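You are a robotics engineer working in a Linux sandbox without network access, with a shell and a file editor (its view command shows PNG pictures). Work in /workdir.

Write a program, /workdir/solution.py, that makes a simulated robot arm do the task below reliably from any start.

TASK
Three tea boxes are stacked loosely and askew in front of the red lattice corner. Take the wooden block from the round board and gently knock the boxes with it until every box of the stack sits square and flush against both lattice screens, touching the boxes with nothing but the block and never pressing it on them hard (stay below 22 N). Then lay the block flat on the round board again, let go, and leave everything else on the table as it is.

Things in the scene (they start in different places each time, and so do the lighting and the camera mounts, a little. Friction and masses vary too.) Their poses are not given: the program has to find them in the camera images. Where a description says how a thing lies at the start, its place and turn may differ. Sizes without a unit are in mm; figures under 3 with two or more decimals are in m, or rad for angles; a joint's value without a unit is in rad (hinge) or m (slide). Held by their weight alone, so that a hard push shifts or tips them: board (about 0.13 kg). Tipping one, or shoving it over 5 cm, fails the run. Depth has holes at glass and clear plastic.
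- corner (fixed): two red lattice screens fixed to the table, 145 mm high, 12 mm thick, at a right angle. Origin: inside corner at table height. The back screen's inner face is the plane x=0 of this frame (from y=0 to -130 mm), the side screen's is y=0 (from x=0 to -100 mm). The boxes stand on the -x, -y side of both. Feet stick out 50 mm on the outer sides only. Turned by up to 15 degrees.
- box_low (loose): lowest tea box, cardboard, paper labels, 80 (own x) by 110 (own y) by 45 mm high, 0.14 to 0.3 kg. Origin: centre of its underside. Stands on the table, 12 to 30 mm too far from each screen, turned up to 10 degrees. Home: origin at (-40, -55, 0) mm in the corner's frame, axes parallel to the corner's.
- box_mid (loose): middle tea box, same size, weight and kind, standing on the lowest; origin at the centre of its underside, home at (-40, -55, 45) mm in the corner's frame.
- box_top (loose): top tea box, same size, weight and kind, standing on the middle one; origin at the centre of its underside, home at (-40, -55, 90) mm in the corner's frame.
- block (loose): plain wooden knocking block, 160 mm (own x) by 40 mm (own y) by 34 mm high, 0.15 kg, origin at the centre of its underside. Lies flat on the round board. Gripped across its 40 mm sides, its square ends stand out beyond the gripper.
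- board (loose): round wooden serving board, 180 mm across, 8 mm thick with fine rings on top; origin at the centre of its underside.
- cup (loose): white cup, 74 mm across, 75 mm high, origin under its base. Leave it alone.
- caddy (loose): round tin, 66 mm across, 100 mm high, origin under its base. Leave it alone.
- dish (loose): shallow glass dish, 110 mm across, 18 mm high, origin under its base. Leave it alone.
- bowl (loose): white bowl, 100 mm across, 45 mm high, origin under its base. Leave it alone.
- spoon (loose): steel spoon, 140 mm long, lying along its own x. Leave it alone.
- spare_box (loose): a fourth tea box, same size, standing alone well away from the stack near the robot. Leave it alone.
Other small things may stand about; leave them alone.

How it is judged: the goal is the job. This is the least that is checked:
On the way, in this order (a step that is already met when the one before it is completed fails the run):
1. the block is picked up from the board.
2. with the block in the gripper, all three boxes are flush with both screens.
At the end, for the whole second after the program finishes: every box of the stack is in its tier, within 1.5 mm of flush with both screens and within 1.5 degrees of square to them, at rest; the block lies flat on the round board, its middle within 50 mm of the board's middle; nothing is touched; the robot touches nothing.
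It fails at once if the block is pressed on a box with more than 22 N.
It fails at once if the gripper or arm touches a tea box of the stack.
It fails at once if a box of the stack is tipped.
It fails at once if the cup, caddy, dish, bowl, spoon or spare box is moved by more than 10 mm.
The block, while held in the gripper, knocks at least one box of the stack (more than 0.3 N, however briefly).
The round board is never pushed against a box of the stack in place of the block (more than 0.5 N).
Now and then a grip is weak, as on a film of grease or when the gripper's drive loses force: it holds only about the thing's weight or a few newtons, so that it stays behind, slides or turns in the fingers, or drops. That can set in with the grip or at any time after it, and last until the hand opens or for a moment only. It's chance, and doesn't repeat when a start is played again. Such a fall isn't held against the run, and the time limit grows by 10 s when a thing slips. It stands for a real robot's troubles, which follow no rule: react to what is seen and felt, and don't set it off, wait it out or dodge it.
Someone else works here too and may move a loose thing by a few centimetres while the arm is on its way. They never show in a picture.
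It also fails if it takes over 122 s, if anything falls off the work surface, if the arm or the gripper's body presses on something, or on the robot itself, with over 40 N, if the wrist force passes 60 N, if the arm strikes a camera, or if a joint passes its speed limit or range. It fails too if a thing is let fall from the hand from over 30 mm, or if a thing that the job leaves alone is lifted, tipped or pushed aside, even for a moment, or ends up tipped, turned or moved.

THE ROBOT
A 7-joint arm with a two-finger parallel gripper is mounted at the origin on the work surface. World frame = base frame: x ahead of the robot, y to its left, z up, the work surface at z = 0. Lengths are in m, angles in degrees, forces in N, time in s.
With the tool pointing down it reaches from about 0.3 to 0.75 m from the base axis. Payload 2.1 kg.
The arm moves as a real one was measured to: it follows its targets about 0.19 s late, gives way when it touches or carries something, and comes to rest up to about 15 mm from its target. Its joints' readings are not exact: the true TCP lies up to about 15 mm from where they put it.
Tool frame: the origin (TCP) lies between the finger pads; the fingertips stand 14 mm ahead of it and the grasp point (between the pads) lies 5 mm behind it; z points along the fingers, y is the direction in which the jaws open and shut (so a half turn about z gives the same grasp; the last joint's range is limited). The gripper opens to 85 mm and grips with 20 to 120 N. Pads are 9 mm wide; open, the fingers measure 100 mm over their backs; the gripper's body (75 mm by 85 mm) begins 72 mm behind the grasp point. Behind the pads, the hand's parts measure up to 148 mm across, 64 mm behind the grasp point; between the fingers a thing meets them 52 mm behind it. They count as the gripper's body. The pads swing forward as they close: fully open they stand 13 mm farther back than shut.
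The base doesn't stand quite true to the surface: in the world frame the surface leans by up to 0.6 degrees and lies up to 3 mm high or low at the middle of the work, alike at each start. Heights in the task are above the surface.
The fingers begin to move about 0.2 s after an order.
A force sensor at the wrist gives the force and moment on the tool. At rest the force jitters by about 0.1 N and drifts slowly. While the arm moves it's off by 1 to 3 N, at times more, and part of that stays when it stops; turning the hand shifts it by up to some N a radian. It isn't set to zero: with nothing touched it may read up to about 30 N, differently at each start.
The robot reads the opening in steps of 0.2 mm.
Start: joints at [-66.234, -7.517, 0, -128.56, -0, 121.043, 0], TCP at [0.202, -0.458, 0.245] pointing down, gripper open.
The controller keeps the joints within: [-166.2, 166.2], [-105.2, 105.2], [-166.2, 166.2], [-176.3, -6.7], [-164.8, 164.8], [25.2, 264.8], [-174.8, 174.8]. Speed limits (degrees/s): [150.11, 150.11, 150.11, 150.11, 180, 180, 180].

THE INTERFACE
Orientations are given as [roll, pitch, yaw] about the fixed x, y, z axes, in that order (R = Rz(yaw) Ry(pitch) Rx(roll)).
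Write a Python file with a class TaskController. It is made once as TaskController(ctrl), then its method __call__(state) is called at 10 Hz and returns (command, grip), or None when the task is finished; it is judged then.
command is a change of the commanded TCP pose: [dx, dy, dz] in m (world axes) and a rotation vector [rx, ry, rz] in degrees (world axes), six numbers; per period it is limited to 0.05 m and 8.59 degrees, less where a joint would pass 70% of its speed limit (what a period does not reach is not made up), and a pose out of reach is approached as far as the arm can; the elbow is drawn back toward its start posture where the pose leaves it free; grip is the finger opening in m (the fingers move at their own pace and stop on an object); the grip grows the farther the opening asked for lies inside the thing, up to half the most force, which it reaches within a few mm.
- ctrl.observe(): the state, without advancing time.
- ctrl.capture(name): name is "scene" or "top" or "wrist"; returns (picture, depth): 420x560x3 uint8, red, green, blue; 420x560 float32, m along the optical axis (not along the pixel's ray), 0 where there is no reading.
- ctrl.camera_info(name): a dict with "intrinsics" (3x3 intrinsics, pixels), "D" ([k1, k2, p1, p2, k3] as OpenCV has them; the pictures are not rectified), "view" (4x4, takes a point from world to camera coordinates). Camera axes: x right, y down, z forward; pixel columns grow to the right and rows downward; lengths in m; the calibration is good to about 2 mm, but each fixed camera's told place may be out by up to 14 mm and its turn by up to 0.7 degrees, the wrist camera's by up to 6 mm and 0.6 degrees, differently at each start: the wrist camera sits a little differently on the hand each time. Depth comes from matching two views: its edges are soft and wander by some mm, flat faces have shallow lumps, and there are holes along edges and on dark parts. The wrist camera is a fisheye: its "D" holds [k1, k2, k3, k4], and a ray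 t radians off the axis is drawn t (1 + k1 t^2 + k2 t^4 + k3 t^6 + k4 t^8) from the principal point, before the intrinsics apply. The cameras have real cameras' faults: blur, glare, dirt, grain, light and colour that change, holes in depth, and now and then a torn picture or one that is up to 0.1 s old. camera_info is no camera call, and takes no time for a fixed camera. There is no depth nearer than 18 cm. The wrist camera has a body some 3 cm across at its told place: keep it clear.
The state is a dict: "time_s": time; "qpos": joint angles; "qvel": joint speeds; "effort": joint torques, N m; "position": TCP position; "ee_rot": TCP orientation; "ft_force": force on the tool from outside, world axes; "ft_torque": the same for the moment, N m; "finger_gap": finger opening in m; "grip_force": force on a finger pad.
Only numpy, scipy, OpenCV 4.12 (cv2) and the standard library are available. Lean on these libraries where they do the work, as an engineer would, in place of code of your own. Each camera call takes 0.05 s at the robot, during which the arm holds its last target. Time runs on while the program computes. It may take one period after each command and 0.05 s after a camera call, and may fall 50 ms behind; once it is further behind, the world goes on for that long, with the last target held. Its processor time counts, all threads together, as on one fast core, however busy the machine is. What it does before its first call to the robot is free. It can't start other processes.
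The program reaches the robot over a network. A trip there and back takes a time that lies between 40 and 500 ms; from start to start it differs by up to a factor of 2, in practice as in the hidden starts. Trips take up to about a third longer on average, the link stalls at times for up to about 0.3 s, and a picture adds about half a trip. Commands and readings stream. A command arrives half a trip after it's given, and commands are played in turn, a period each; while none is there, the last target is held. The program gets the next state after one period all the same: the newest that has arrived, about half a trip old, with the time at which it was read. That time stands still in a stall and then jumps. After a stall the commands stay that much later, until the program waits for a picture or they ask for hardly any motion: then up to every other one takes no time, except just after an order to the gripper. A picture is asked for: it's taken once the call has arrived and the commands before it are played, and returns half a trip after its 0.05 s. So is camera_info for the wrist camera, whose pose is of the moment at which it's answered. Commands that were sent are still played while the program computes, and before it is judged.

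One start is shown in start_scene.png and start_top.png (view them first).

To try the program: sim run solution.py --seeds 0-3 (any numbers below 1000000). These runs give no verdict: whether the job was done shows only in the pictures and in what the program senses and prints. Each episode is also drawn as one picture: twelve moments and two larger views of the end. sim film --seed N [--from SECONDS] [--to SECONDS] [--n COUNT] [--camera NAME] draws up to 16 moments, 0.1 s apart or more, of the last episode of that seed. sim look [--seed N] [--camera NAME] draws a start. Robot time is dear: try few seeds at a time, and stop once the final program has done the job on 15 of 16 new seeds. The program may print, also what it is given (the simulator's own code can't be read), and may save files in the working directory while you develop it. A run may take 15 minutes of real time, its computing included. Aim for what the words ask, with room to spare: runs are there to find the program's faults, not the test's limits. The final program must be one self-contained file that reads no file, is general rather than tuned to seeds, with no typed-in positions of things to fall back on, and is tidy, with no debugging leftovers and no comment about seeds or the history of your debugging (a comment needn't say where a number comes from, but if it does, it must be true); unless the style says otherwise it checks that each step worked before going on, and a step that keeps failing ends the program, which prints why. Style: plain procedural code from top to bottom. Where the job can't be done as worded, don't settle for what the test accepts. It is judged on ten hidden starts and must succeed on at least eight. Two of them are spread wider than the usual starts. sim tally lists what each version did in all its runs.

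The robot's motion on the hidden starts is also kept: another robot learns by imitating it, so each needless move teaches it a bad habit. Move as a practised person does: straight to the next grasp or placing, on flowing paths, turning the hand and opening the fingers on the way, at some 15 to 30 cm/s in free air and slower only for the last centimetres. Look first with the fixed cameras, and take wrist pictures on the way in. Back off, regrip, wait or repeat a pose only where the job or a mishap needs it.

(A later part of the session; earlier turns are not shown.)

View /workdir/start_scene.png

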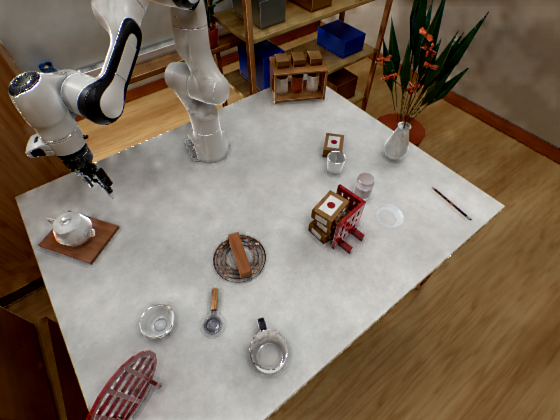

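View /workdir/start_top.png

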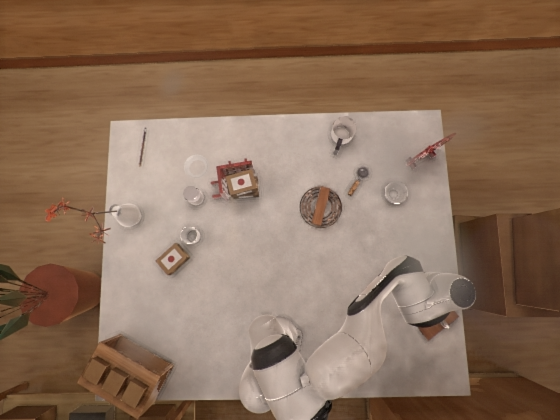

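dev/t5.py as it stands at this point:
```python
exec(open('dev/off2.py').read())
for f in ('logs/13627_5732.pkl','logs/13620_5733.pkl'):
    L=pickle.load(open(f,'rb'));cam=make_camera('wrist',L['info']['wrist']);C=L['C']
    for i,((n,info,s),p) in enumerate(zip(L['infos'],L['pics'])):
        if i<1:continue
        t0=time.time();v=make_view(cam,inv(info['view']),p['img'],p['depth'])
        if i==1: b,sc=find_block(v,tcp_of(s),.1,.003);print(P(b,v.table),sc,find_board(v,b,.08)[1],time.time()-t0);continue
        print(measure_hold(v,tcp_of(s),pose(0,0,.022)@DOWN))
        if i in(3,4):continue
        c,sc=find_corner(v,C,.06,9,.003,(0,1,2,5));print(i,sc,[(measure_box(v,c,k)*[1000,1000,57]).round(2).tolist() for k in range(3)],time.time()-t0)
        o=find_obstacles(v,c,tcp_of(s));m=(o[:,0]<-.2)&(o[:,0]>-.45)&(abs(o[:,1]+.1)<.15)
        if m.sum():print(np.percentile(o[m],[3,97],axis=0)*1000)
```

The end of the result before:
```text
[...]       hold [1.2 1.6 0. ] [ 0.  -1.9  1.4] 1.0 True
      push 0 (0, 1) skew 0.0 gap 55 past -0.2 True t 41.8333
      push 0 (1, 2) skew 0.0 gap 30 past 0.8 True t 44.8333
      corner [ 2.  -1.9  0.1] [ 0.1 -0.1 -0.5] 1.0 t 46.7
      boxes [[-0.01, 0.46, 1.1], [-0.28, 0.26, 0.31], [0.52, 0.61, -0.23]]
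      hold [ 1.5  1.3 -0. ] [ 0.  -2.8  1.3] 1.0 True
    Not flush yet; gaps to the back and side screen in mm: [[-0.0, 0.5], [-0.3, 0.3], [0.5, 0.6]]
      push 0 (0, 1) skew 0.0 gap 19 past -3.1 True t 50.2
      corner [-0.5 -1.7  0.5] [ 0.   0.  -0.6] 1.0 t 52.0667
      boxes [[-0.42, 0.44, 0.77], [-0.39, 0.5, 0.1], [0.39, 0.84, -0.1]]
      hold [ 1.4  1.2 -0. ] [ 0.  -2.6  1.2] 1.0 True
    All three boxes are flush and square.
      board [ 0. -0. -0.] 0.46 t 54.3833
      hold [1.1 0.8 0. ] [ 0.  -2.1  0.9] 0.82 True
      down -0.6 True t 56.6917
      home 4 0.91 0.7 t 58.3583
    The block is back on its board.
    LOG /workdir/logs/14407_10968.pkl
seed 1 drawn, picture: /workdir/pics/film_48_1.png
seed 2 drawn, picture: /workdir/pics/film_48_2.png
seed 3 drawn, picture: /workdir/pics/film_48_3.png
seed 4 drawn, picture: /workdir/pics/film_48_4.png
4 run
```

```bash
cd /workdir; cat > dev/tr.py <<'E'
exec(open('dev/off2.py').read())
L=pickle.load(open(sys.argv[1],'rb'));a,b=float(sys.argv[2]),float(sys.argv[3]);f0=None
for s,c,g,T,C,H in L['steps'][::int(sys.argv[4]) if len(sys.argv)>4 else 1]:
    if not a<=s['time_s']<=b: continue
    M=tcp_of(s);e=difference(inv(C)@T,inv(C)@M)
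    if f0 is None:f0=s['ft_force']
    B=inv(C)@M@(H if H is not None else DOWN)
    print('%.2f'%s['time_s'],(B[:3,3]+.017*B[:3,2])*1000,'tilt',np.degrees([-B[1,2],B[0,2]]),'yaw %.1f'%np.degrees(yaw_of(B)),'lead',e[:3]*1000,np.degrees(e[3:]),'F',(s['ft_force']-f0)@C[:3,:3],round(s['finger_gap'],4),round(s['grip_force']))
E
python3 dev/tr.py logs/14407_10968.pkl 7.2 15;python3 dev/tr.py logs/14412_10967.pkl 41 51.3 2
cat > dev/ob.py <<'E'
exec(open('dev/off2.py').read())
t=[]
for f in sys.argv[1:]:
    L=pickle.load(open(f,'rb'));cam=make_camera('wrist',L['info']['wrist']);mount=inv(tcp_of(L['infos'][0][2]))@cam.pose
    for p in L['pics'][:4]:
        c=make_camera(p['name'],L['info'][p['name']]);v=make_view(c,tcp_of(p['st'])@mount if p['name']=='wrist' else c.pose,p['img'],p['depth'])
        im=p['img'][...,::-1].copy();h=v.height;m=(h>.015)&(h<.2)
        im[m]=cv2.applyColorMap(np.clip(np.nan_to_num(h)/.1*255,0,255).astype(np.uint8),cv2.COLORMAP_TURBO)[m];t.append(im)
grid(t,4)
E
python3 dev/ob.py logs/14407_10968.pkl logs/14383_10966.pkl
```

View /workdir/dev/a.png

```text
7.24 [ -92.2 -283.4  160.6] tilt [0.  0.7] yaw -90.0 lead [ 10.4  16.1 -18.5] [ 0.6 -0.1 -0.9] F [0. 0. 0.] 0.0378 63
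7.34 [ -92.2 -283.3  160.6] tilt [0.  0.7] yaw -90.0 lead [ 15.4  24.8 -36.6] [ 0.4 -0.3 -0.5] F [-0.1  0.2  0.2] 0.0378 63
7.44 [ -92.3 -283.2  160.6] tilt [0.  0.7] yaw -90.0 lead [ 19.9  32.2 -52.4] [ 0.1 -0.5 -0.2] F [-0.1 -0.4 -0.1] 0.0378 63
7.53 [ -92.5 -282.1  159.5] tilt [0.1 0.8] yaw -90.0 lead [ 22.5  35.2 -59.9] [-0.  -0.8 -0.1] F [-0.3 -0.3  0.5] 0.0378 63
7.64 [ -92.9 -277.6  154.1] tilt [0.1 1.2] yaw -89.9 lead [ 23.8  32.4 -57.8] [-0.1 -1.2 -0.1] F [-1.1  0.3  1.4] 0.0378 63
7.73 [ -90.2 -270.7  144.7] tilt [0.3 1.1] yaw -89.8 lead [ 21.3  25.6 -48.7] [-0.3 -1.1 -0.2] F [-0.2 -0.8  1.2] 0.0378 63
7.84 [ -85.9 -259.8  127.7] tilt [0.5 0.9] yaw -89.6 lead [ 17.4  19.2 -31.8] [-0.5 -0.9 -0.4] F [ 0.1 -0.   0.4] 0.0378 63
7.94 [ -83.4 -250.   110.4] tilt [0.7 1. ] yaw -89.4 lead [ 15.5  13.9 -14.5] [-0.8 -0.9 -0.6] F [-0.4  1.8 -0.8] 0.0378 63
8.04 [ -82.5 -243.3   96.8] tilt [0.9 1.1] yaw -89.3 lead [15.  11.8 -1. ] [-0.9 -1.1 -0.7] F [-0.2  0.7 -1.2] 0.0378 63
8.14 [ -81.5 -240.8   89.8] tilt [1.  1.3] yaw -89.3 lead [14.1 10.8  6. ] [-1.  -1.3 -0.7] F [-0.  -0.1 -0.8] 0.0378 63
8.24 [ -80.1 -240.4   88.5] tilt [1.  1.3] yaw -89.3 lead [12.7 10.4  7.3] [-1.  -1.3 -0.7] F [ 0.  -0.  -0.5] 0.0378 63
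8.34 [ -78.  -238.8   89.9] tilt [0.9 1.1] yaw -89.4 lead [11.9 13.3  5.9] [-1.  -1.1 -0.7] F [-0.6 -0.2 -0.1] 0.0378 63
8.44 [ -76.4 -235.    91.3] tilt [0.9 0.9] yaw -89.4 lead [11.3 14.   4.6] [-1.1 -1.  -0.8] F [-0.7  0.2  0. ] 0.0378 63
8.54 [ -75.6 -230.5   91.9] tilt [0.9 0.8] yaw -89.3 lead [11.7 14.   3.8] [-1.1 -1.  -0.9] F [-0.8  0.2 -0.1] 0.0378 63
8.63 [ -75.5 -227.8   92.1] tilt [0.9 0.8] yaw -89.3 lead [12.7 15.8  3.6] [-1.2 -1.1 -1. ] F [-0.3 -0.2 -0.3] 0.0378 63
8.74 [ -75.4 -226.2   92.2] tilt [0.8 0.8] yaw -89.3 lead [13.8 18.6  3.4] [-1.2 -1.1 -1. ] F [-0.2 -0.5 -0.6] 0.0378 63
8.83 [ -75.1 -224.    92.5] tilt [0.8 0.7] yaw -89.4 lead [14.4 21.   2.9] [-1.2 -1.1 -0.9] F [-0.5 -0.2 -0.2] 0.0378 63
8.94 [ -74.2 -219.7   93. ] tilt [0.8 0.6] yaw -89.5 lead [14.6 21.2  2.2] [-1.3 -1.1 -0.9] F [ 0.   0.1 -0.6] 0.0378 63
9.04 [ -73.3 -214.6   93.3] tilt [0.8 0.6] yaw -89.5 lead [14.8 20.6  1.8] [-1.3 -1.1 -0.9] F [-0.7 -0.3  0.4] 0.0378 63
9.14 [ -72.4 -209.4   93.3] tilt [0.8 0.5] yaw -89.6 lead [14.9 19.8  1.5] [-1.4 -1.1 -0.8] F [ 0.3 -0.5  0.7] 0.0378 63
9.24 [ -71.4 -204.9   93.3] tilt [0.7 0.5] yaw -89.7 lead [14.9 19.8  1.4] [-1.3 -1.  -0.8] F [ 0.2 -1.8  0.7] 0.0378 63
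9.34 [ -70.4 -202.9   93.3] tilt [0.5 0.4] yaw -89.8 lead [14.6 22.3  1.3] [-1.1 -1.  -0.7] F [-0.7 -2.4  0.8] 0.0378 63
9.44 [ -69.6 -200.8   93.1] tilt [0.4 0.4] yaw -89.8 lead [14.4 24.7  1.3] [-1.  -1.  -0.7] F [-0.5 -2.2  0.6] 0.0378 63
9.54 [ -68.6 -197.5   92.9] tilt [0.3 0.3] yaw -89.9 lead [14.1 25.9  1.3] [-0.9 -1.  -0.6] F [-0.9 -2.6  1.2] 0.0378 63
9.64 [ -67.5 -193.1   92.8] tilt [0.3 0.3] yaw -89.9 lead [13.7 23.7  1.3] [-0.9 -0.9 -0.6] F [-0.1 -2.2  1. ] 0.0378 63
9.74 [ -66.4 -188.5   92.7] tilt [0.3 0.2] yaw -89.9 lead [13.3 21.8  1.3] [-0.8 -0.9 -0.6] F [-0.5 -3.4  1. ] 0.0378 63
9.84 [ -65.4 -185.1   92.6] tilt [0.2 0.1] yaw -89.9 lead [12.8 22.9  1.2] [-0.3 -0.8 -0.6] F [-2.4 -9.   2.8] 0.0378 63
9.93 [ -65.  -185.1   92.4] tilt [-0.   0.1] yaw -90.0 lead [12.6 24.4  1.4] [-0.3 -0.8 -0.5] F [-1.5 -6.2  1.5] 0.0378 63
10.04 [ -64.6 -185.    92.2] tilt [-0.2  0.1] yaw -90.0 lead [12.3 26.4  1.6] [ 0.  -0.8 -0.5] F [-2.4 -7.1  1.3] 0.0378 63
10.14 [ -64.2 -184.9   91.9] tilt [-0.3  0.1] yaw -90.0 lead [12.  28.2  1.8] [ 0.2 -0.8 -0.5] F [-2.2 -8.   1.5] 0.0378 63
10.24 [ -63.9 -184.9   91.7] tilt [-0.4  0.1] yaw -90.0 lead [11.2 25.3  2.1] [ 0.3 -0.8 -0.5] F [-2.8 -8.9  1.7] 0.0378 63
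10.34 [ -63.6 -184.8   91.4] tilt [-0.4  0.1] yaw -90.0 lead [ 9.3 16.7  2.6] [ 0.3 -0.7 -0.4] F [ -2.9 -10.3   1.8] 0.0378 63
10.44 [ -63.4 -184.8   91.3] tilt [-0.5  0.1] yaw -90.0 lead [ 6.  -0.4  3.2] [ 0.4 -0.5 -0.3] F [ -3.3 -11.    2.3] 0.0378 63
10.54 [ -63.4 -184.7   91.3] tilt [-0.5  0. ] yaw -90.0 lead [  2.1 -21.6   2.9] [ 0.5 -0.4 -0.2] F [ -3.5 -11.5   2.8] 0.0378 63
10.63 [ -63.3 -184.8   91.3] tilt [-0.5  0. ] yaw -90.0 lead [ -1.6 -41.2  -0.1] [ 0.5 -0.2 -0.1] F [ -3.1 -10.4   1.8] 0.0378 63
10.74 [ -63.3 -185.    91.3] tilt [-0.6  0. ] yaw -90.1 lead [ -3.9 -53.4  -7.4] [ 0.6 -0.1  0. ] F [-2.2 -6.3  1.3] 0.0378 63
10.84 [ -63.3 -185.6   91.3] tilt [-0.6  0. ] yaw -90.1 lead [ -4.9 -58.3 -18.2] [ 0.6 -0.1  0.1] F [-0.4  0.   0.1] 0.0378 63
10.94 [ -63.  -189.2   91.2] tilt [-0.7  0. ] yaw -90.2 lead [ -5.5 -55.9 -28.8] [ 0.7 -0.   0.2] F [-0.2  2.2  0.1] 0.0378 63
11.03 [ -62.7 -200.8   90.6] tilt [-0.9  0.1] yaw -90.2 lead [ -5.8 -44.4 -35.4] [ 0.9 -0.1  0.2] F [0.3 2.  1.1] 0.0378 63
11.14 [ -64.8 -222.1   87.8] tilt [-1.1  0.5] yaw -90.2 lead [ -3.8 -23.1 -35.9] [ 1.1 -0.5  0.2] F [0.6 0.1 0.8] 0.0378 63
11.24 [ -67.8 -240.1   82.9] tilt [-1.2  0.8] yaw -90.3 lead [ -0.8  -5.1 -31.6] [ 1.2 -0.8  0.3] F [-1.1 -1.5  0.6] 0.0378 63
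11.33 [ -70.1 -249.6   75.5] tilt [-1.2  0.9] yaw -90.4 lead [  2.    8.9 -24.3] [ 1.2 -0.9  0.4] F [-0.7 -1.8 -0.1] 0.0378 63
11.44 [ -72.  -251.9   64.7] tilt [-1.2  1. ] yaw -90.3 lead [  4.4  15.7 -13.5] [ 1.2 -1.   0.3] F [-0.6  0.2 -0.1] 0.0378 63
11.54 [ -73.  -250.8   55.6] tilt [-1.1  1.1] yaw -90.2 lead [ 5.8 19.1 -4.4] [ 1.1 -1.1  0.2] F [-0.9  0.7 -1.3] 0.0378 63
11.64 [ -73.5 -250.3   49.5] tilt [-1.1  1.2] yaw -90.2 lead [ 6.5 20.1  1.7] [ 1.1 -1.2  0.2] F [ 0.3  0.1 -1.3] 0.0378 63
11.73 [ -73.7 -249.7   47.1] tilt [-1.1  1.2] yaw -90.1 lead [ 6.6 19.5  4.1] [ 1.1 -1.2  0.1] F [ 0.   0.1 -0.6] 0.0378 63
11.84 [ -73.4 -247.1   46.9] tilt [-1.1  1.2] yaw -89.9 lead [ 7.3 21.4  4.2] [ 1.2 -1.3 -0.1] F [-0.1 -0.6  0.1] 0.0378 63
11.94 [ -73.2 -242.8   47. ] tilt [-1.   1.1] yaw -89.5 lead [ 7.7 21.6  4.1] [ 1.2 -1.3 -0.6] F [-0.  -0.5  0.5] 0.0378 63
12.04 [ -73.  -238.2   47.1] tilt [-0.9  1.1] yaw -89.1 lead [ 8.6 21.5  3.9] [ 1.2 -1.4 -1. ] F [-0.  -0.2 -0.3] 0.0378 63
12.14 [ -73.  -235.3   47.1] tilt [-0.9  1.1] yaw -88.9 lead [ 9.3 23.2  3.8] [ 1.2 -1.5 -1.3] F [-0.   0.1 -0.1] 0.0378 63
12.24 [ -72.8 -234.    47.2] tilt [-0.9  1.1] yaw -88.8 lead [ 9.7 26.3  3.6] [ 1.2 -1.5 -1.5] F [-0.1  0.5 -0.4] 0.0378 63
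12.34 [ -72.4 -231.8   47.3] tilt [-0.8  1. ] yaw -88.7 lead [10.  28.3  3.4] [ 1.2 -1.5 -1.7] F [-0.1 -0.   0.5] 0.0378 63
12.44 [ -72.  -228.2   47.5] tilt [-0.7  0.9] yaw -88.7 lead [10.4 28.3  3.1] [ 1.2 -1.5 -1.8] F [-0.6 -0.2 -0.2] 0.0378 63
12.54 [ -71.6 -223.5   47.7] tilt [-0.7  0.8] yaw -88.7 lead [10.9 28.1  2.7] [ 1.2 -1.4 -1.9] F [ 0.  -0.6 -0.2] 0.0378 63
12.64 [ -71.3 -218.4   48. ] tilt [-0.6  0.7] yaw -88.8 lead [11.6 27.6  2.3] [ 1.2 -1.4 -1.9] F [-0.5  0.1  0.2] 0.0378 63
12.74 [ -71.1 -213.6   48.2] tilt [-0.5  0.6] yaw -88.9 lead [12.3 27.3  1.9] [ 1.2 -1.3 -1.9] F [-0.8  0.  -0.1] 0.0378 63
12.84 [ -70.8 -209.4   48.4] tilt [-0.5  0.5] yaw -89.0 lead [13.  27.5  1.5] [ 1.1 -1.3 -1.9] F [-0.1  0.  -0. ] 0.0378 63
12.94 [ -70.7 -205.7   48.5] tilt [-0.4  0.4] yaw -89.1 lead [13.6 28.3  1.2] [ 1.1 -1.2 -1.9] F [-0.7 -0.6 -0.2] 0.0378 63
13.04 [ -70.3 -201.8   48.6] tilt [-0.4  0.3] yaw -89.2 lead [14.1 27.7  0.9] [ 1.1 -1.2 -1.8] F [-0.1 -0.2  0. ] 0.0378 63
13.14 [ -69.6 -197.7   48.6] tilt [-0.3  0.3] yaw -89.3 lead [14.3 23.6  0.7] [ 1.1 -1.2 -1.8] F [-0.3  0.2 -0.1] 0.0378 63
13.23 [ -68.9 -193.6   48.5] tilt [-0.3  0.2] yaw -89.4 lead [14.4 19.5  0.6] [ 1.1 -1.1 -1.8] F [-0.4  0.3 -0.1] 0.0378 63
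13.34 [ -67.9 -188.7   48.3] tilt [-0.3  0.2] yaw -89.4 lead [13.8 14.5  0.5] [ 1.1 -1.1 -1.7] F [-1.3  0.3  0.5] 0.0378 63
13.44 [ -67.  -186.7   48.2] tilt [-0.3  0.1] yaw -89.7 lead [13.7 17.   0.5] [ 1.4 -1.  -1.5] F [-1.2 -3.2  0.7] 0.0378 63
13.54 [ -66.8 -186.6   47.8] tilt [-0.3  0.1] yaw -89.8 lead [14.1 20.1  0.7] [ 1.4 -1.  -1.5] F [-1.5 -3.7  0.7] 0.0378 63
13.63 [ -66.6 -186.6   47.6] tilt [-0.3  0.1] yaw -89.8 lead [14.2 19.9  0.9] [ 1.4 -1.1 -1.4] F [-1.7 -3.6  0.8] 0.0378 63
13.73 [ -66.3 -186.7   47.2] tilt [-0.3  0.1] yaw -89.8 lead [14.1 19.9  1.2] [ 1.5 -1.1 -1.4] F [-1.7 -3.6  0.6] 0.0378 63
13.83 [ -65.8 -186.6   46.9] tilt [-0.3  0.1] yaw -89.9 lead [13.1 17.   1.6] [ 1.4 -1.  -1.3] F [-1.6 -3.6  0.7] 0.0378 63
14.67 [ -62.  -184.5   46.6] tilt [-0.2 -0.1] yaw -90.0 lead [7.5 6.4 2.1] [ 1.2 -0.7 -1. ] F [-1.1 -4.2  0.7] 0.0378 63
14.78 [ -62.  -184.5   46.6] tilt [-0.2 -0.1] yaw -90.0 lead [  4.  -10.5   2.7] [ 1.  -0.5 -0.7] F [-1.2 -4.6  1.1] 0.0378 63
14.88 [ -62.  -184.5   46.6] tilt [-0.2 -0.1] yaw -90.0 lead [ -0.1 -30.6   6. ] [ 0.7 -0.3 -0.4] F [-1.3 -4.5  0.7] 0.0378 63
14.97 [ -62.  -184.5   46.6] tilt [-0.2 -0.1] yaw -90.1 lead [ -3.6 -48.1  14.8] [ 0.4 -0.1 -0.1] F [-1.1 -4.1  0.8] 0.0378 63
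41.08 [-187.2 -209.2  127.3] tilt [-0. -0.] yaw -47.1 lead [-16.   63.8 -30.8] [-0.4 -0.1 21.9] F [0. 0. 0.] 0.0376 62
41.28 [-189.6 -204.9  124.6] tilt [0.1 0.3] yaw -44.9 lead [-20.6 102.8 -52.8] [-0.2 -0.4 33.4] F [ 0.6 -1.9  1.2] 0.0376 62
41.48 [-194.2 -184.2  114.8] tilt [0.4 0.7] yaw -38.7 lead [-20.6 111.9 -60. ] [-0.2 -0.8 36.5] F [-0.2 -2.5  0.7] 0.0376 62
41.67 [-200.3 -145.8   97.5] tilt [0.5 0.6] yaw -27.5 lead [-15.1  81.1 -46.5] [-0.3 -0.7 27.5] F [-1.  -0.7 -1. ] 0.0376 62
41.88 [-210.   -95.4   71.7] tilt [0.5 0.8] yaw -13.4 lead [  3.9  32.7 -20.8] [-0.4 -0.8 13.4] F [-0.7 -1.1  0. ] 0.0376 62
42.08 [-216.6  -66.4   54.6] tilt [0.6 1. ] yaw -4.9 lead [16.6  5.  -3.7] [-0.6 -1.   4.9] F [-0.3  0.8 -0.2] 0.0376 62
42.28 [-217.7  -58.9   48.9] tilt [0.7 1. ] yaw -1.8 lead [22.2 -2.2  1.8] [-0.7 -1.2  1.9] F [-0.6  0.3 -0.6] 0.0376 62
42.48 [-214.5  -59.7   49.9] tilt [0.6 0.8] yaw -1.3 lead [28.  -1.8  0.3] [-0.8 -1.1  1.7] F [-0.8 -0.4 -0.2] 0.0376 62
42.67 [-208.   -59.6   50.8] tilt [0.6 0.4] yaw -1.2 lead [28.5 -1.6 -1.4] [-0.8 -0.7  1.7] F [-0.4 -0.1  0.5] 0.0376 62
42.88 [-203.   -59.2   50.3] tilt [0.6 0.2] yaw -1.0 lead [28.5 -1.8 -1.6] [-0.9 -0.5  1.7] F [-0.2 -0.  -0.4] 0.0376 62
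43.08 [-194.3  -59.1   50.2] tilt [ 0.6 -0.2] yaw -0.8 lead [28.5 -1.4 -2.1] [-1.  -0.2  1.7] F [-0.8  0.3 -0.4] 0.0376 62
43.28 [-185.9  -58.7   48.8] tilt [ 0.5 -0.4] yaw -0.6 lead [28.5 -1.  -1.3] [-1.1  0.2  1.6] F [0.  0.1 0.3] 0.0376 62
43.48 [-179.9  -58.2   47.5] tilt [ 0.5 -0.6] yaw -0.5 lead [28.5 -1.  -0.2] [-1.1  0.4  1.5] F [-0.5 -0.2  0. ] 0.0376 62
43.67 [-173.   -57.7   46.7] tilt [ 0.4 -0.7] yaw -0.4 lead [28.5 -1.   0.4] [-1.1  0.2  1.5] F [-2.5 -0.5  0.2] 0.0376 62
43.88 [-168.6  -57.9   45.4] tilt [ 0.3 -0.2] yaw -0.3 lead [28.5 -0.4  1.7] [-1.  -0.3  1.5] F [-2.9 -0.1 -0. ] 0.0376 62
44.08 [-162.4  -57.8   45.1] tilt [ 0.2 -0.1] yaw -0.3 lead [24.   0.2  2.3] [-0.9 -0.4  1.5] F [-2.9 -0.9  0.4] 0.0376 62
44.27 [-159.1  -57.4   44.2] tilt [0.1 0.2] yaw -0.2 lead [25.5  0.2  3.4] [-0.8 -1.1  1.4] F [-5.1 -0.5  1.4] 0.0376 62
44.48 [-157.   -57.3   43.9] tilt [-0.1  0.4] yaw -0.1 lead [24.2  0.5  3.9] [-0.7 -1.4  1.4] F [-5.4 -0.9  1.4] 0.0376 62
44.67 [-154.6  -57.4   43.9] tilt [-0.2  0.4] yaw -0.1 lead [22.6  0.9  4.3] [-0.6 -1.5  1.4] F [-5.8 -0.8  0.9] 0.0376 62
44.88 [-151.7  -57.5   43.7] tilt [-0.3  0.2] yaw -0.1 lead [19.6  1.4  4.9] [-0.4 -1.4  1.3] F [-5.8 -1.   1.3] 0.0376 62
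45.08 [-150.5  -57.5   43.7] tilt [-0.4  0.2] yaw -0.0 lead [18.7  1.7  5.2] [-0.3 -1.4  1.3] F [-5.9 -1.1  1.1] 0.0376 62
45.28 [-150.1  -57.6   43.6] tilt [-0.4  0.1] yaw 0.0 lead [18.   2.   5.7] [-0.1 -1.4  1.2] F [-5.8 -1.   0.8] 0.0376 62
45.48 [-150.1  -57.6   43.6] tilt [-0.5  0.1] yaw 0.1 lead [19.1  2.4  6.1] [ 0.  -1.5  1.2] F [-6.3 -1.   1. ] 0.0376 62
46.17 [-150.   -57.8   43.7] tilt [-0.7  0.1] yaw 0.3 lead [28.   3.   6.4] [ 0.3 -1.5  1. ] F [-6.4 -0.9  0.7] 0.0376 62
46.38 [-150.   -57.8   43.7] tilt [-0.7  0.1] yaw 0.3 lead [29.2  3.3  6.8] [ 0.4 -1.5  1. ] F [-6.4 -0.9  0.6] 0.0376 62
46.58 [-149.8  -57.9   43.8] tilt [-0.7  0.2] yaw 0.3 lead [27.5  3.2  6.9] [ 0.5 -1.8  0.9] F [-8.8 -0.7  0.9] 0.0376 62
46.77 [-149.7  -58.    44.1] tilt [-0.8  0.8] yaw 0.3 lead [1.9 1.2 6.9] [ 0.7 -1.8  0.5] F [-10.9  -0.7   2.6] 0.0376 62
46.97 [-149.7  -58.    44.2] tilt [-0.9  0.9] yaw 0.3 lead [-33.5  -1.8  14.8] [ 0.8 -1.2 -0.1] F [-10.7  -0.9   2.1] 0.0376 62
47.17 [-150.   -58.2   44. ] tilt [-0.9  1. ] yaw 0.3 lead [-43.4  -2.5  36.7] [ 0.9 -1.  -0.3] F [-5.7 -0.1  1.6] 0.0376 62
47.37 [-154.1  -59.4   42.5] tilt [-0.9  0.6] yaw 0.3 lead [-39.3  -1.4  52. ] [ 0.9 -0.6 -0.3] F [ 0.5  0.5 -0.2] 0.0376 62
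47.57 [-175.   -62.6   48.2] tilt [-0.9  1. ] yaw -0.0 lead [-13.9   2.3  47.7] [ 0.9 -1.   0. ] F [-1.1 -1.1 -2.3] 0.0376 62
47.77 [-182.3  -63.8   71.6] tilt [-0.9  0.1] yaw -0.2 lead [ 2.5  4.4 24.4] [ 0.9 -0.1  0.2] F [-0.4 -0.2 -0.4] 0.0376 62
47.96 [-183.6  -64.2   87.6] tilt [-1.  -0.4] yaw -0.2 lead [5.2 4.9 8.5] [1.  0.4 0.2] F [ 0.  -0.   0.5] 0.0376 62
48.17 [-183.5  -63.5   90.3] tilt [-1.  -0.5] yaw -0.2 lead [14.1  5.8  5.9] [1.1 0.5 0.2] F [-0.3 -0.1 -0.2] 0.0376 62
48.38 [-182.2  -62.9   91.3] tilt [-0.9 -0.6] yaw -0.2 lead [21.8  6.5  4.9] [1.2 0.8 0.2] F [-0.1  0.3 -0.1] 0.0376 62
48.57 [-179.9  -62.5   92.7] tilt [-0.9 -0.7] yaw -0.2 lead [28.5  6.8  3.3] [1.3 0.8 0.3] F [-0.9  0.  -0.2] 0.0376 62
48.77 [-172.4  -61.2   94.2] tilt [-0.8 -0.7] yaw -0.2 lead [28.5  6.7  1.3] [1.3 1.1 0.3] F [-0.3 -0.1 -0.4] 0.0376 62
48.97 [-163.9  -60.1   94.3] tilt [-0.6 -0.6] yaw -0.2 lead [20.9  6.9  0.7] [1.3 1.1 0.3] F [-0.5 -0.1 -0.3] 0.0376 62
49.17 [-156.2  -59.5   93.3] tilt [-0.5 -0.4] yaw -0.2 lead [16.1  7.   1.3] [1.3 0.6 0.4] F [-1.8 -0.8  0.2] 0.0376 62
49.37 [-152.2  -58.8   92.1] tilt [-0.4  0. ] yaw -0.2 lead [12.3  6.8  2.2] [1.2 0.2 0.4] F [-1.9 -0.2  0.6] 0.0376 62
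49.58 [-150.2  -57.7   90.9] tilt [-0.3  0.2] yaw -0.2 lead [10.4  6.   3.4] [1.2 0.  0.5] F [-1.9 -0.8  0.6] 0.0376 62
49.77 [-150.1  -57.1   90.2] tilt [-0.2  0.3] yaw -0.2 lead [12.4  5.8  4.1] [ 1.2 -0.3  0.5] F [-3.  -0.5  0.8] 0.0376 62
49.97 [-150.   -56.8   90.1] tilt [-0.2  0.3] yaw -0.2 lead [17.   6.   4.4] [ 1.2 -0.4  0.5] F [-3.  -0.5  0.7] 0.0376 62
50.62 [-149.8  -56.5   90. ] tilt [-0.1  0.3] yaw -0.2 lead [24.9  6.1  4.7] [ 1.1 -0.7  0.6] F [-4.2 -0.9  1.1] 0.0376 62
50.82 [-149.7  -56.5   90. ] tilt [-0.1  0.4] yaw -0.2 lead [26.5  6.1  4.8] [ 1.1 -0.9  0.6] F [-4.9 -0.7  1. ] 0.0376 62
51.02 [-149.6  -56.5   90.1] tilt [-0.1  0.8] yaw -0.3 lead [25.5  5.7  4.8] [ 1.1 -1.7  0.6] F [-8.6 -0.9  2.6] 0.0376 63
51.21 [-149.5  -56.6   90.4] tilt [-0.1  1.3] yaw -0.3 lead [1.2 0.6 5.3] [ 0.7 -1.9  0.1] F [-9.8 -0.8  3.4] 0.0376 63
```

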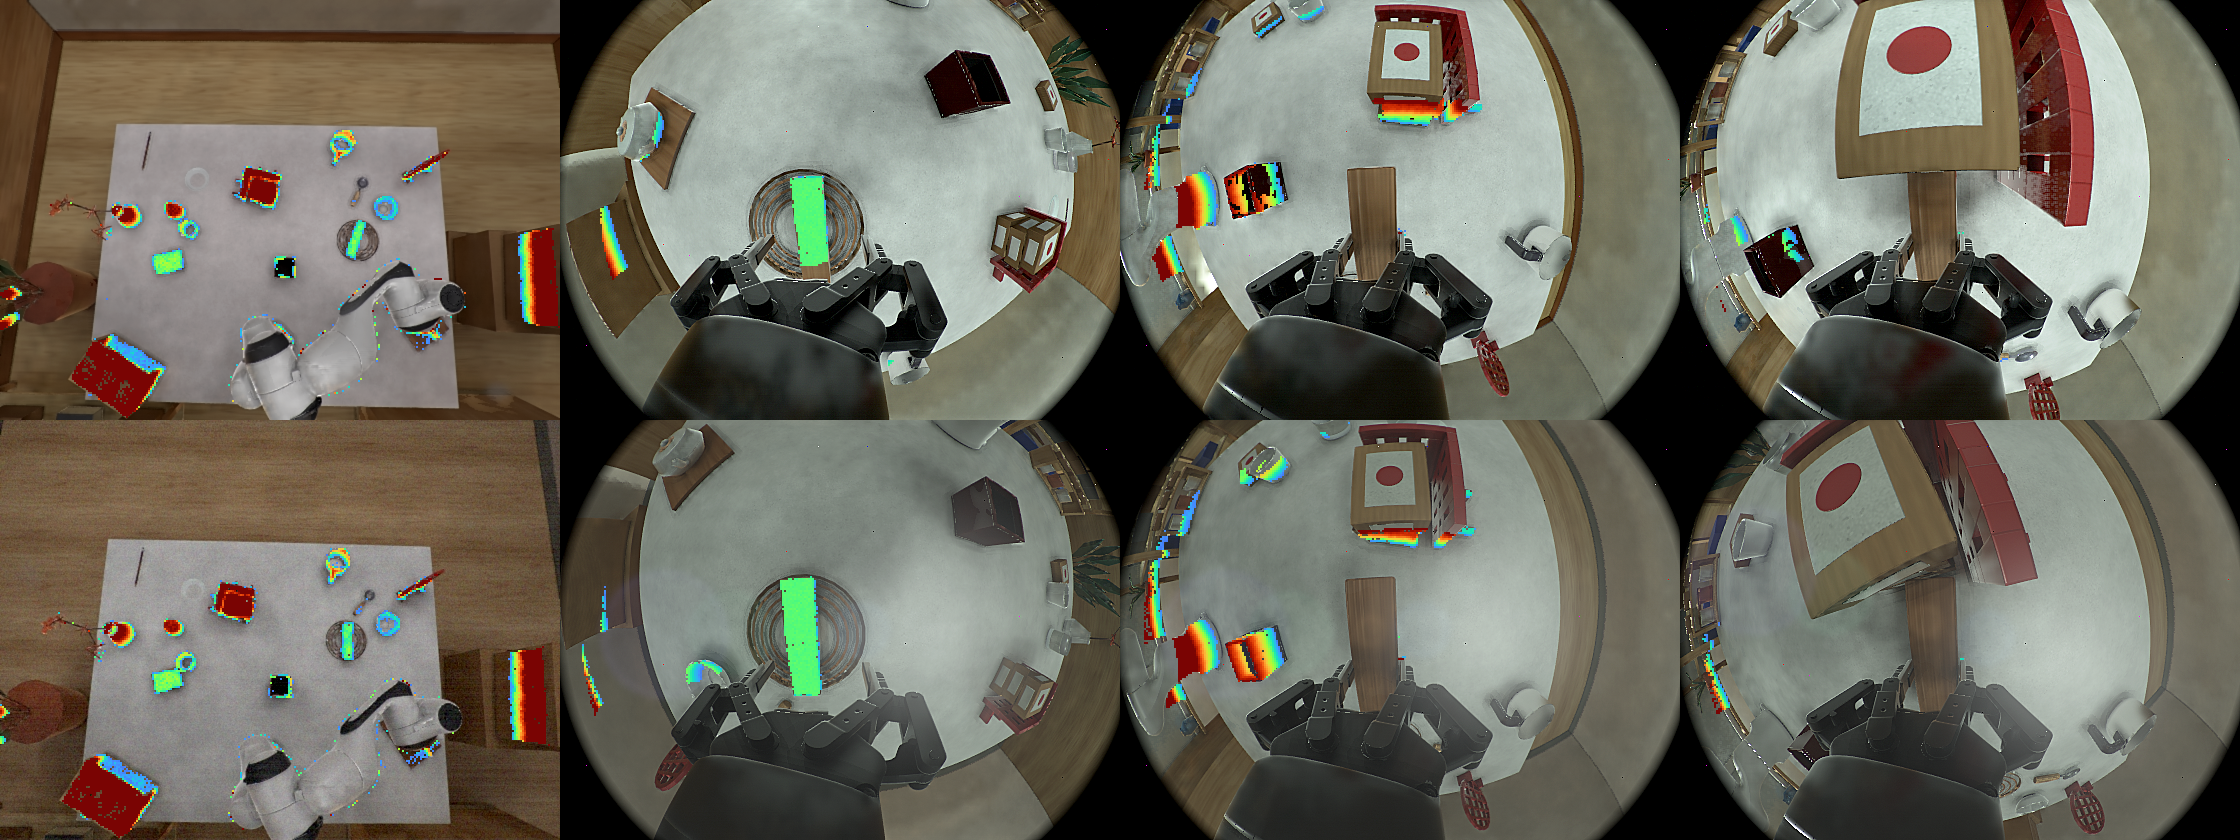

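```bash
cd /workdir; cat > dev/t7.py <<'E'
exec(open('dev/off2.py').read())
for f in sys.argv[1:]:
  L=pickle.load(open(f,'rb'));ts=np.array([s[0]['time_s'] for s in L['steps']])
  for p in L['pics'][1:]:
    k=np.searchsorted(ts,p['st']['time_s']+.01);M=tcp_of(p['st'])
    if k<len(ts)-1: print(p['t0'],p['st']['time_s'],p['st']['qvel'],'prev',P(tcp_of(L['steps'][k-2][0]),M)[[0,1,2,5]],ts[k-2],'next',P(tcp_of(L['steps'][k][0]),M)[[0,1,2,5]],ts[k])
E
python3 dev/t7.py logs/14412_10967.pkl;python3 dev/tr.py logs/14412_10967.pkl 38.7 41.3; python3 dev/tr.py logs/14412_10967.pkl 51 53.6
```

```text
2.3667 2.8333 [ 1.   0.1 -1.2 -0.1 -0.1  0.2  0.1] prev [ -3.3  16.7 -21.8   1.8] 2.275 next [ 0.   0.1 -0.   0. ] 2.9333
6.8333 7.2833 [ 0.1  0.8 -1.1  1.7 -0.  -0.8  0.4] prev [ 3.8 47.2 -0.4 -9.6] 6.725 next [ 0.4  0.  -0.   0. ] 7.3167
15.0833 15.5333 [ 0.1  0.   0.1 -0.1 -0.1  0.   0.1] prev [ 0.2  0.1 -0.2  0. ] 14.9667 next [0. 0. 0. 0.] 16.075
15.5333 15.9667 [-0.   0.2  0.   0.   0.1 -0.   0. ] prev [ 0.2  0.1 -0.2  0. ] 14.9667 next [0. 0. 0. 0.] 16.075
18.4667 18.925 [ 0.1 -0.1  1.  -0.1 -0.1  0.2 -0.1] prev [ -3.7 -27.8   0.8   0.1] 18.375 next [-0.3 -0.2 -0.  -0. ] 19.025
23.825 24.2667 [-0.3 -0.   0.2  0.1 -0.   0.   0.1] prev [-0.2  1.5 41.1  0.2] 23.725 next [-0.   0.1  0.   0. ] 24.375
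28.275 28.725 [-0.   0.8 -1.   1.4 -0.1 -0.7  0. ] prev [ 8.6 43.9  0.7 -0. ] 28.175 next [ 0.8  0.  -0.1  0.1] 28.825
32.9167 33.3583 [ 0.2 -0.1 -0.  -0.1  0.1  0.   0. ] prev [ 0.1 -0.   0.2  0. ] 32.825 next [-0. -0. -0. -0.] 33.4667
37.6667 38.125 [-0.  -0.   0.  -0.  -0.1  0.2 -0. ] prev [ 0.4  0.3 -0.5 -0.1] 37.5667 next [-0. -0.  0.  0.] 38.225
40.2167 40.675 [ 0.  -0.1 -0.1 -1.2  0.   0.1 -1.3] prev [ 39.1 -29.   26.2  11.9] 40.125 next [-0.5  0.3  0.5 -0.1] 40.775
45.5833 46.075 [ 0.5  0.  -0.4  0.  -0.   0.1 -0.2] prev [-0.1 -0.2  0.   0.2] 45.4833 next [ 0.  0. -0. -0.] 46.175
49.9667 50.4167 [-0.1  0.  -0.   0.   0.1 -0.1 -0.1] prev [-0.2  0.4 -0.2  0. ] 49.8667 next [ 0.  0. -0.  0.] 50.525
52.5167 52.9667 [-0.1 -0.   0.5  0.2 -0.1 -0.   1.9] prev [-16.  -27.3   9.  -11.4] 52.425 next [-0.2 -0.3  0.   0.1] 53.0667
57.6667 58.125 [-0.1 -0.1  0.5 -0.   0.1 -0.1  1.6] prev [-14.7 -26.6  22.  -11. ] 57.575 next [-0.2 -0.3 -0.   0.1] 58.225
59.725 60.1833 [-1.7 -0.   2.6  0.1 -0.1 -0.  -0.1] prev [  1.2 -20.4  -2.4   0.5] 59.6333 next [-0.  -0.3 -0.  -0. ] 60.2833
38.72 [ -58.9 -181.1   47.8] tilt [-0.3 -0.3] yaw -90.2 lead [ 1.7 27.3 -0.6] [ 1.8 -0.8 -1. ] F [0. 0. 0.] 0.0376 62
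38.83 [ -58.9 -181.1   47.6] tilt [-0.3 -0.3] yaw -90.2 lead [ 0.1 18.7  0.1] [ 1.6 -0.6 -0.8] F [ 0.  -0.9  0.7] 0.0376 62
38.92 [ -58.9 -181.1   47.6] tilt [-0.3 -0.3] yaw -90.2 lead [-3.9  3.2  1.8] [ 1.2 -0.3 -0.1] F [-0.2 -1.1  0.6] 0.0376 62
39.02 [ -58.9 -181.    47.6] tilt [-0.3 -0.3] yaw -90.2 lead [-11.5 -13.6   5.8] [ 0.7 -0.   1.8] F [-0.6 -1.5  0.7] 0.0376 62
39.12 [ -58.9 -181.    47.6] tilt [-0.3 -0.3] yaw -90.2 lead [-24.  -25.7  13.3] [0.4 0.2 5.5] F [-0.1 -1.   0.8] 0.0376 62
39.22 [ -58.9 -181.2   47.6] tilt [-0.3 -0.3] yaw -90.2 lead [-40.9 -30.   24. ] [ 0.1  0.3 11. ] F [0.6 0.8 0.3] 0.0376 62
39.33 [ -59.1 -181.5   47.5] tilt [-0.3 -0.3] yaw -90.3 lead [-60.3 -29.5  36.8] [ 0.   0.3 17.7] F [ 1.2  5.4 -0.2] 0.0376 62
39.42 [ -60.  -182.    46.8] tilt [-0.3 -0.2] yaw -90.2 lead [-79.8 -27.4  50.9] [-0.1  0.1 24.6] F [ 0.6  9.  -1.1] 0.0376 62
39.52 [ -63.1 -186.8   45.1] tilt [-0.3  0. ] yaw -89.0 lead [-97.  -21.   65.9] [-0.1 -0.1 30.4] F [ 0.5  9.3 -1.3] 0.0376 62
39.62 [ -69.2 -197.2   45.5] tilt [-0.3  0.2] yaw -86.5 lead [-108.6   -9.1   77.2] [-0.1 -0.4 34. ] F [ 1.7  9.1 -2.6] 0.0376 62
39.73 [ -79.6 -209.    50.3] tilt [-0.3  0.4] yaw -82.5 lead [-111.1    3.8   81.1] [-0.2 -0.6 34.5] F [-0.1  7.7 -2.1] 0.0376 62
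39.83 [ -93.3 -216.1   60.2] tilt [-0.   0.5] yaw -77.2 lead [-103.6   11.5   75.4] [-0.4 -0.8 31.4] F [ 0.3  7.9 -3. ] 0.0376 62
39.92 [-109.  -216.6   73.9] tilt [0.3 0.3] yaw -71.0 lead [-89.5  12.4  63.1] [-0.8 -0.8 26. ] F [ 0.4  8.1 -1.9] 0.0376 62
40.02 [-126.2 -213.3   89.2] tilt [0.5 0.1] yaw -64.3 lead [-71.8   9.2  47.8] [-1.  -0.6 19.3] F [-0.2  7.8 -1. ] 0.0376 62
40.12 [-143.9 -209.2  104.1] tilt [ 0.5 -0.2] yaw -58.0 lead [-53.8   5.4  32.9] [-1.1 -0.3 13. ] F [-0.8  7.9 -1.4] 0.0376 62
40.22 [-154.8 -215.5  112.9] tilt [ 0.2 -0.1] yaw -54.4 lead [-38.3   5.9  20.1] [-0.9 -0.   9. ] F [-0.5  9.2 -1. ] 0.0376 62
40.77 [-187.1 -209.3  127.4] tilt [-0. -0.] yaw -47.2 lead [-6.9  7.4  1.4] [-0.6 -0.2  4.1] F [-0.3  8.5 -1.2] 0.0376 62
40.88 [-187.2 -209.3  127.3] tilt [-0. -0.] yaw -47.2 lead [-9.2 22.1 -6.9] [-0.6 -0.1  8.7] F [-0.2  8.9 -1.3] 0.0376 62
40.98 [-187.2 -209.2  127.3] tilt [-0. -0.] yaw -47.2 lead [-12.4  41.7 -18.2] [-0.5 -0.1 14.9] F [ 0.   8.6 -1.2] 0.0376 62
41.08 [-187.2 -209.2  127.3] tilt [-0. -0.] yaw -47.1 lead [-16.   63.8 -30.8] [-0.4 -0.1 21.9] F [ 0.1  8.7 -1.3] 0.0376 62
41.18 [-187.8 -208.6  126.7] tilt [0. 0.] yaw -46.6 lead [-19.1  85.3 -42.9] [-0.3 -0.1 28.3] F [ 0.6  8.3 -1. ] 0.0376 62
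41.28 [-189.6 -204.9  124.6] tilt [0.1 0.3] yaw -44.9 lead [-20.6 102.8 -52.8] [-0.2 -0.4 33.4] F [ 0.6  6.9 -0.1] 0.0376 62
51.02 [-149.6  -56.5   90.1] tilt [-0.1  0.8] yaw -0.3 lead [25.5  5.7  4.8] [ 1.1 -1.7  0.6] F [0. 0. 0.] 0.0376 63
51.12 [-149.5  -56.6   90.2] tilt [-0.1  1.1] yaw -0.3 lead [16.9  4.4  4.8] [ 1.  -1.9  0.6] F [-1.1  0.   0.8] 0.0376 63
51.21 [-149.5  -56.6   90.4] tilt [-0.1  1.3] yaw -0.3 lead [1.2 0.6 5.3] [ 0.7 -1.9  0.1] F [-1.2  0.1  0.9] 0.0376 63
51.32 [-149.5  -56.6   90.4] tilt [-0.1  1.3] yaw -0.3 lead [-16.3  -7.1   6.9] [ 0.4 -1.7 -1.5] F [-2.3 -0.2  0.7] 0.0376 63
51.42 [-149.4  -56.6   90.4] tilt [-0.2  1.3] yaw -0.3 lead [-29.9 -20.   10.4] [ 0.2 -1.5 -5.1] F [-2.4 -0.1  1.1] 0.0376 63
51.52 [-149.4  -56.6   90.4] tilt [-0.2  1.3] yaw -0.3 lead [-36.8 -37.9  15.5] [ -0.   -1.6 -10.6] F [-2.1  0.2  0.7] 0.0376 63
51.62 [-149.9  -56.7   90. ] tilt [-0.2  1.4] yaw -0.3 lead [-39.3 -58.5  21.9] [ -0.1  -1.7 -17.3] F [ 4.2  1.2 -2. ] 0.0376 62
51.72 [-150.2  -57.2   89.3] tilt [-0.2  1.3] yaw -0.4 lead [-40.6 -79.7  29.1] [ -0.2  -1.7 -24.2] F [ 8.6  1.6 -2.2] 0.0376 62
51.83 [-153.9  -61.9   87.6] tilt [-0.3  1. ] yaw -0.9 lead [-38.5 -96.6  37. ] [ -0.2  -1.5 -30.6] F [ 9.1  1.8 -2.6] 0.0376 62
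51.92 [-163.4  -72.4   87.3] tilt [-0.5  1.2] yaw -3.0 lead [ -30.5 -105.1   42.9] [ -0.1  -1.9 -34.6] F [ 9.5  1.6 -2.7] 0.0376 62
52.02 [-172.3  -86.5   90.1] tilt [-0.7  1.3] yaw -6.7 lead [ -22.6 -105.1   44.2] [ -0.   -2.1 -35.3] F [ 7.   2.  -2.2] 0.0376 62
52.12 [-178.5 -106.2   96.3] tilt [-0.9  1.1] yaw -12.2 lead [-17.  -92.7  40.1] [  0.3  -1.9 -32.1] F [ 7.1  1.7 -3.4] 0.0376 62
52.22 [-181.3 -129.2  104. ] tilt [-1.1  0.5] yaw -18.5 lead [-14.5 -72.4  33. ] [  0.6  -1.3 -26.5] F [ 8.3  0.  -1.9] 0.0376 62
52.32 [-183.2 -153.4  111.7] tilt [-1.3 -0.1] yaw -25.2 lead [-12.8 -48.7  25.4] [  0.9  -0.7 -19.8] F [ 8.1  0.8 -1.3] 0.0376 62
52.42 [-186.6 -177.4  118.5] tilt [-1.5 -0.3] yaw -32.0 lead [ -9.6 -25.2  18.6] [  1.1  -0.4 -13. ] F [ 6.6  0.2 -3. ] 0.0376 62
52.52 [-195.5 -194.3  122.3] tilt [-1.6 -0.2] yaw -35.0 lead [-5.7 -7.1 12.8] [ 1.1 -0.2 -7.5] F [ 8.1  1.5 -1.9] 0.0376 62
53.07 [-199.3 -209.3  127.6] tilt [-1.7 -0.2] yaw -41.7 lead [-1.1 14.9  3.1] [1.1 0.  1.5] F [ 8.8  1.2 -3.1] 0.0376 62
53.17 [-199.2 -209.3  127.6] tilt [-1.7 -0.2] yaw -41.7 lead [ 1.1 29.5 -5.8] [1.2 0.1 6. ] F [ 8.5  1.  -2.7] 0.0376 62
53.27 [-199.3 -209.3  127.6] tilt [-1.7 -0.2] yaw -41.8 lead [  4.2  49.1 -17.6] [ 1.2  0.2 12. ] F [ 9.1  0.9 -2.7] 0.0376 62
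53.38 [-199.2 -209.1  127.6] tilt [-1.6 -0.2] yaw -41.7 lead [  7.5  71.1 -30.9] [ 1.3  0.3 18.7] F [ 8.9  1.  -2.8] 0.0376 62
53.48 [-198.8 -207.3  127.6] tilt [-1.6 -0.2] yaw -41.5 lead [ 10.5  91.3 -44.2] [ 1.3  0.5 25.2] F [ 8.7  0.  -3. ] 0.0376 62
53.57 [-198.1 -202.1  127.3] tilt [-1.6 -0.2] yaw -40.7 lead [ 13.1 106.8 -56.4] [ 1.3  0.6 30.6] F [ 9.7 -0.4 -2.6] 0.0376 62
```

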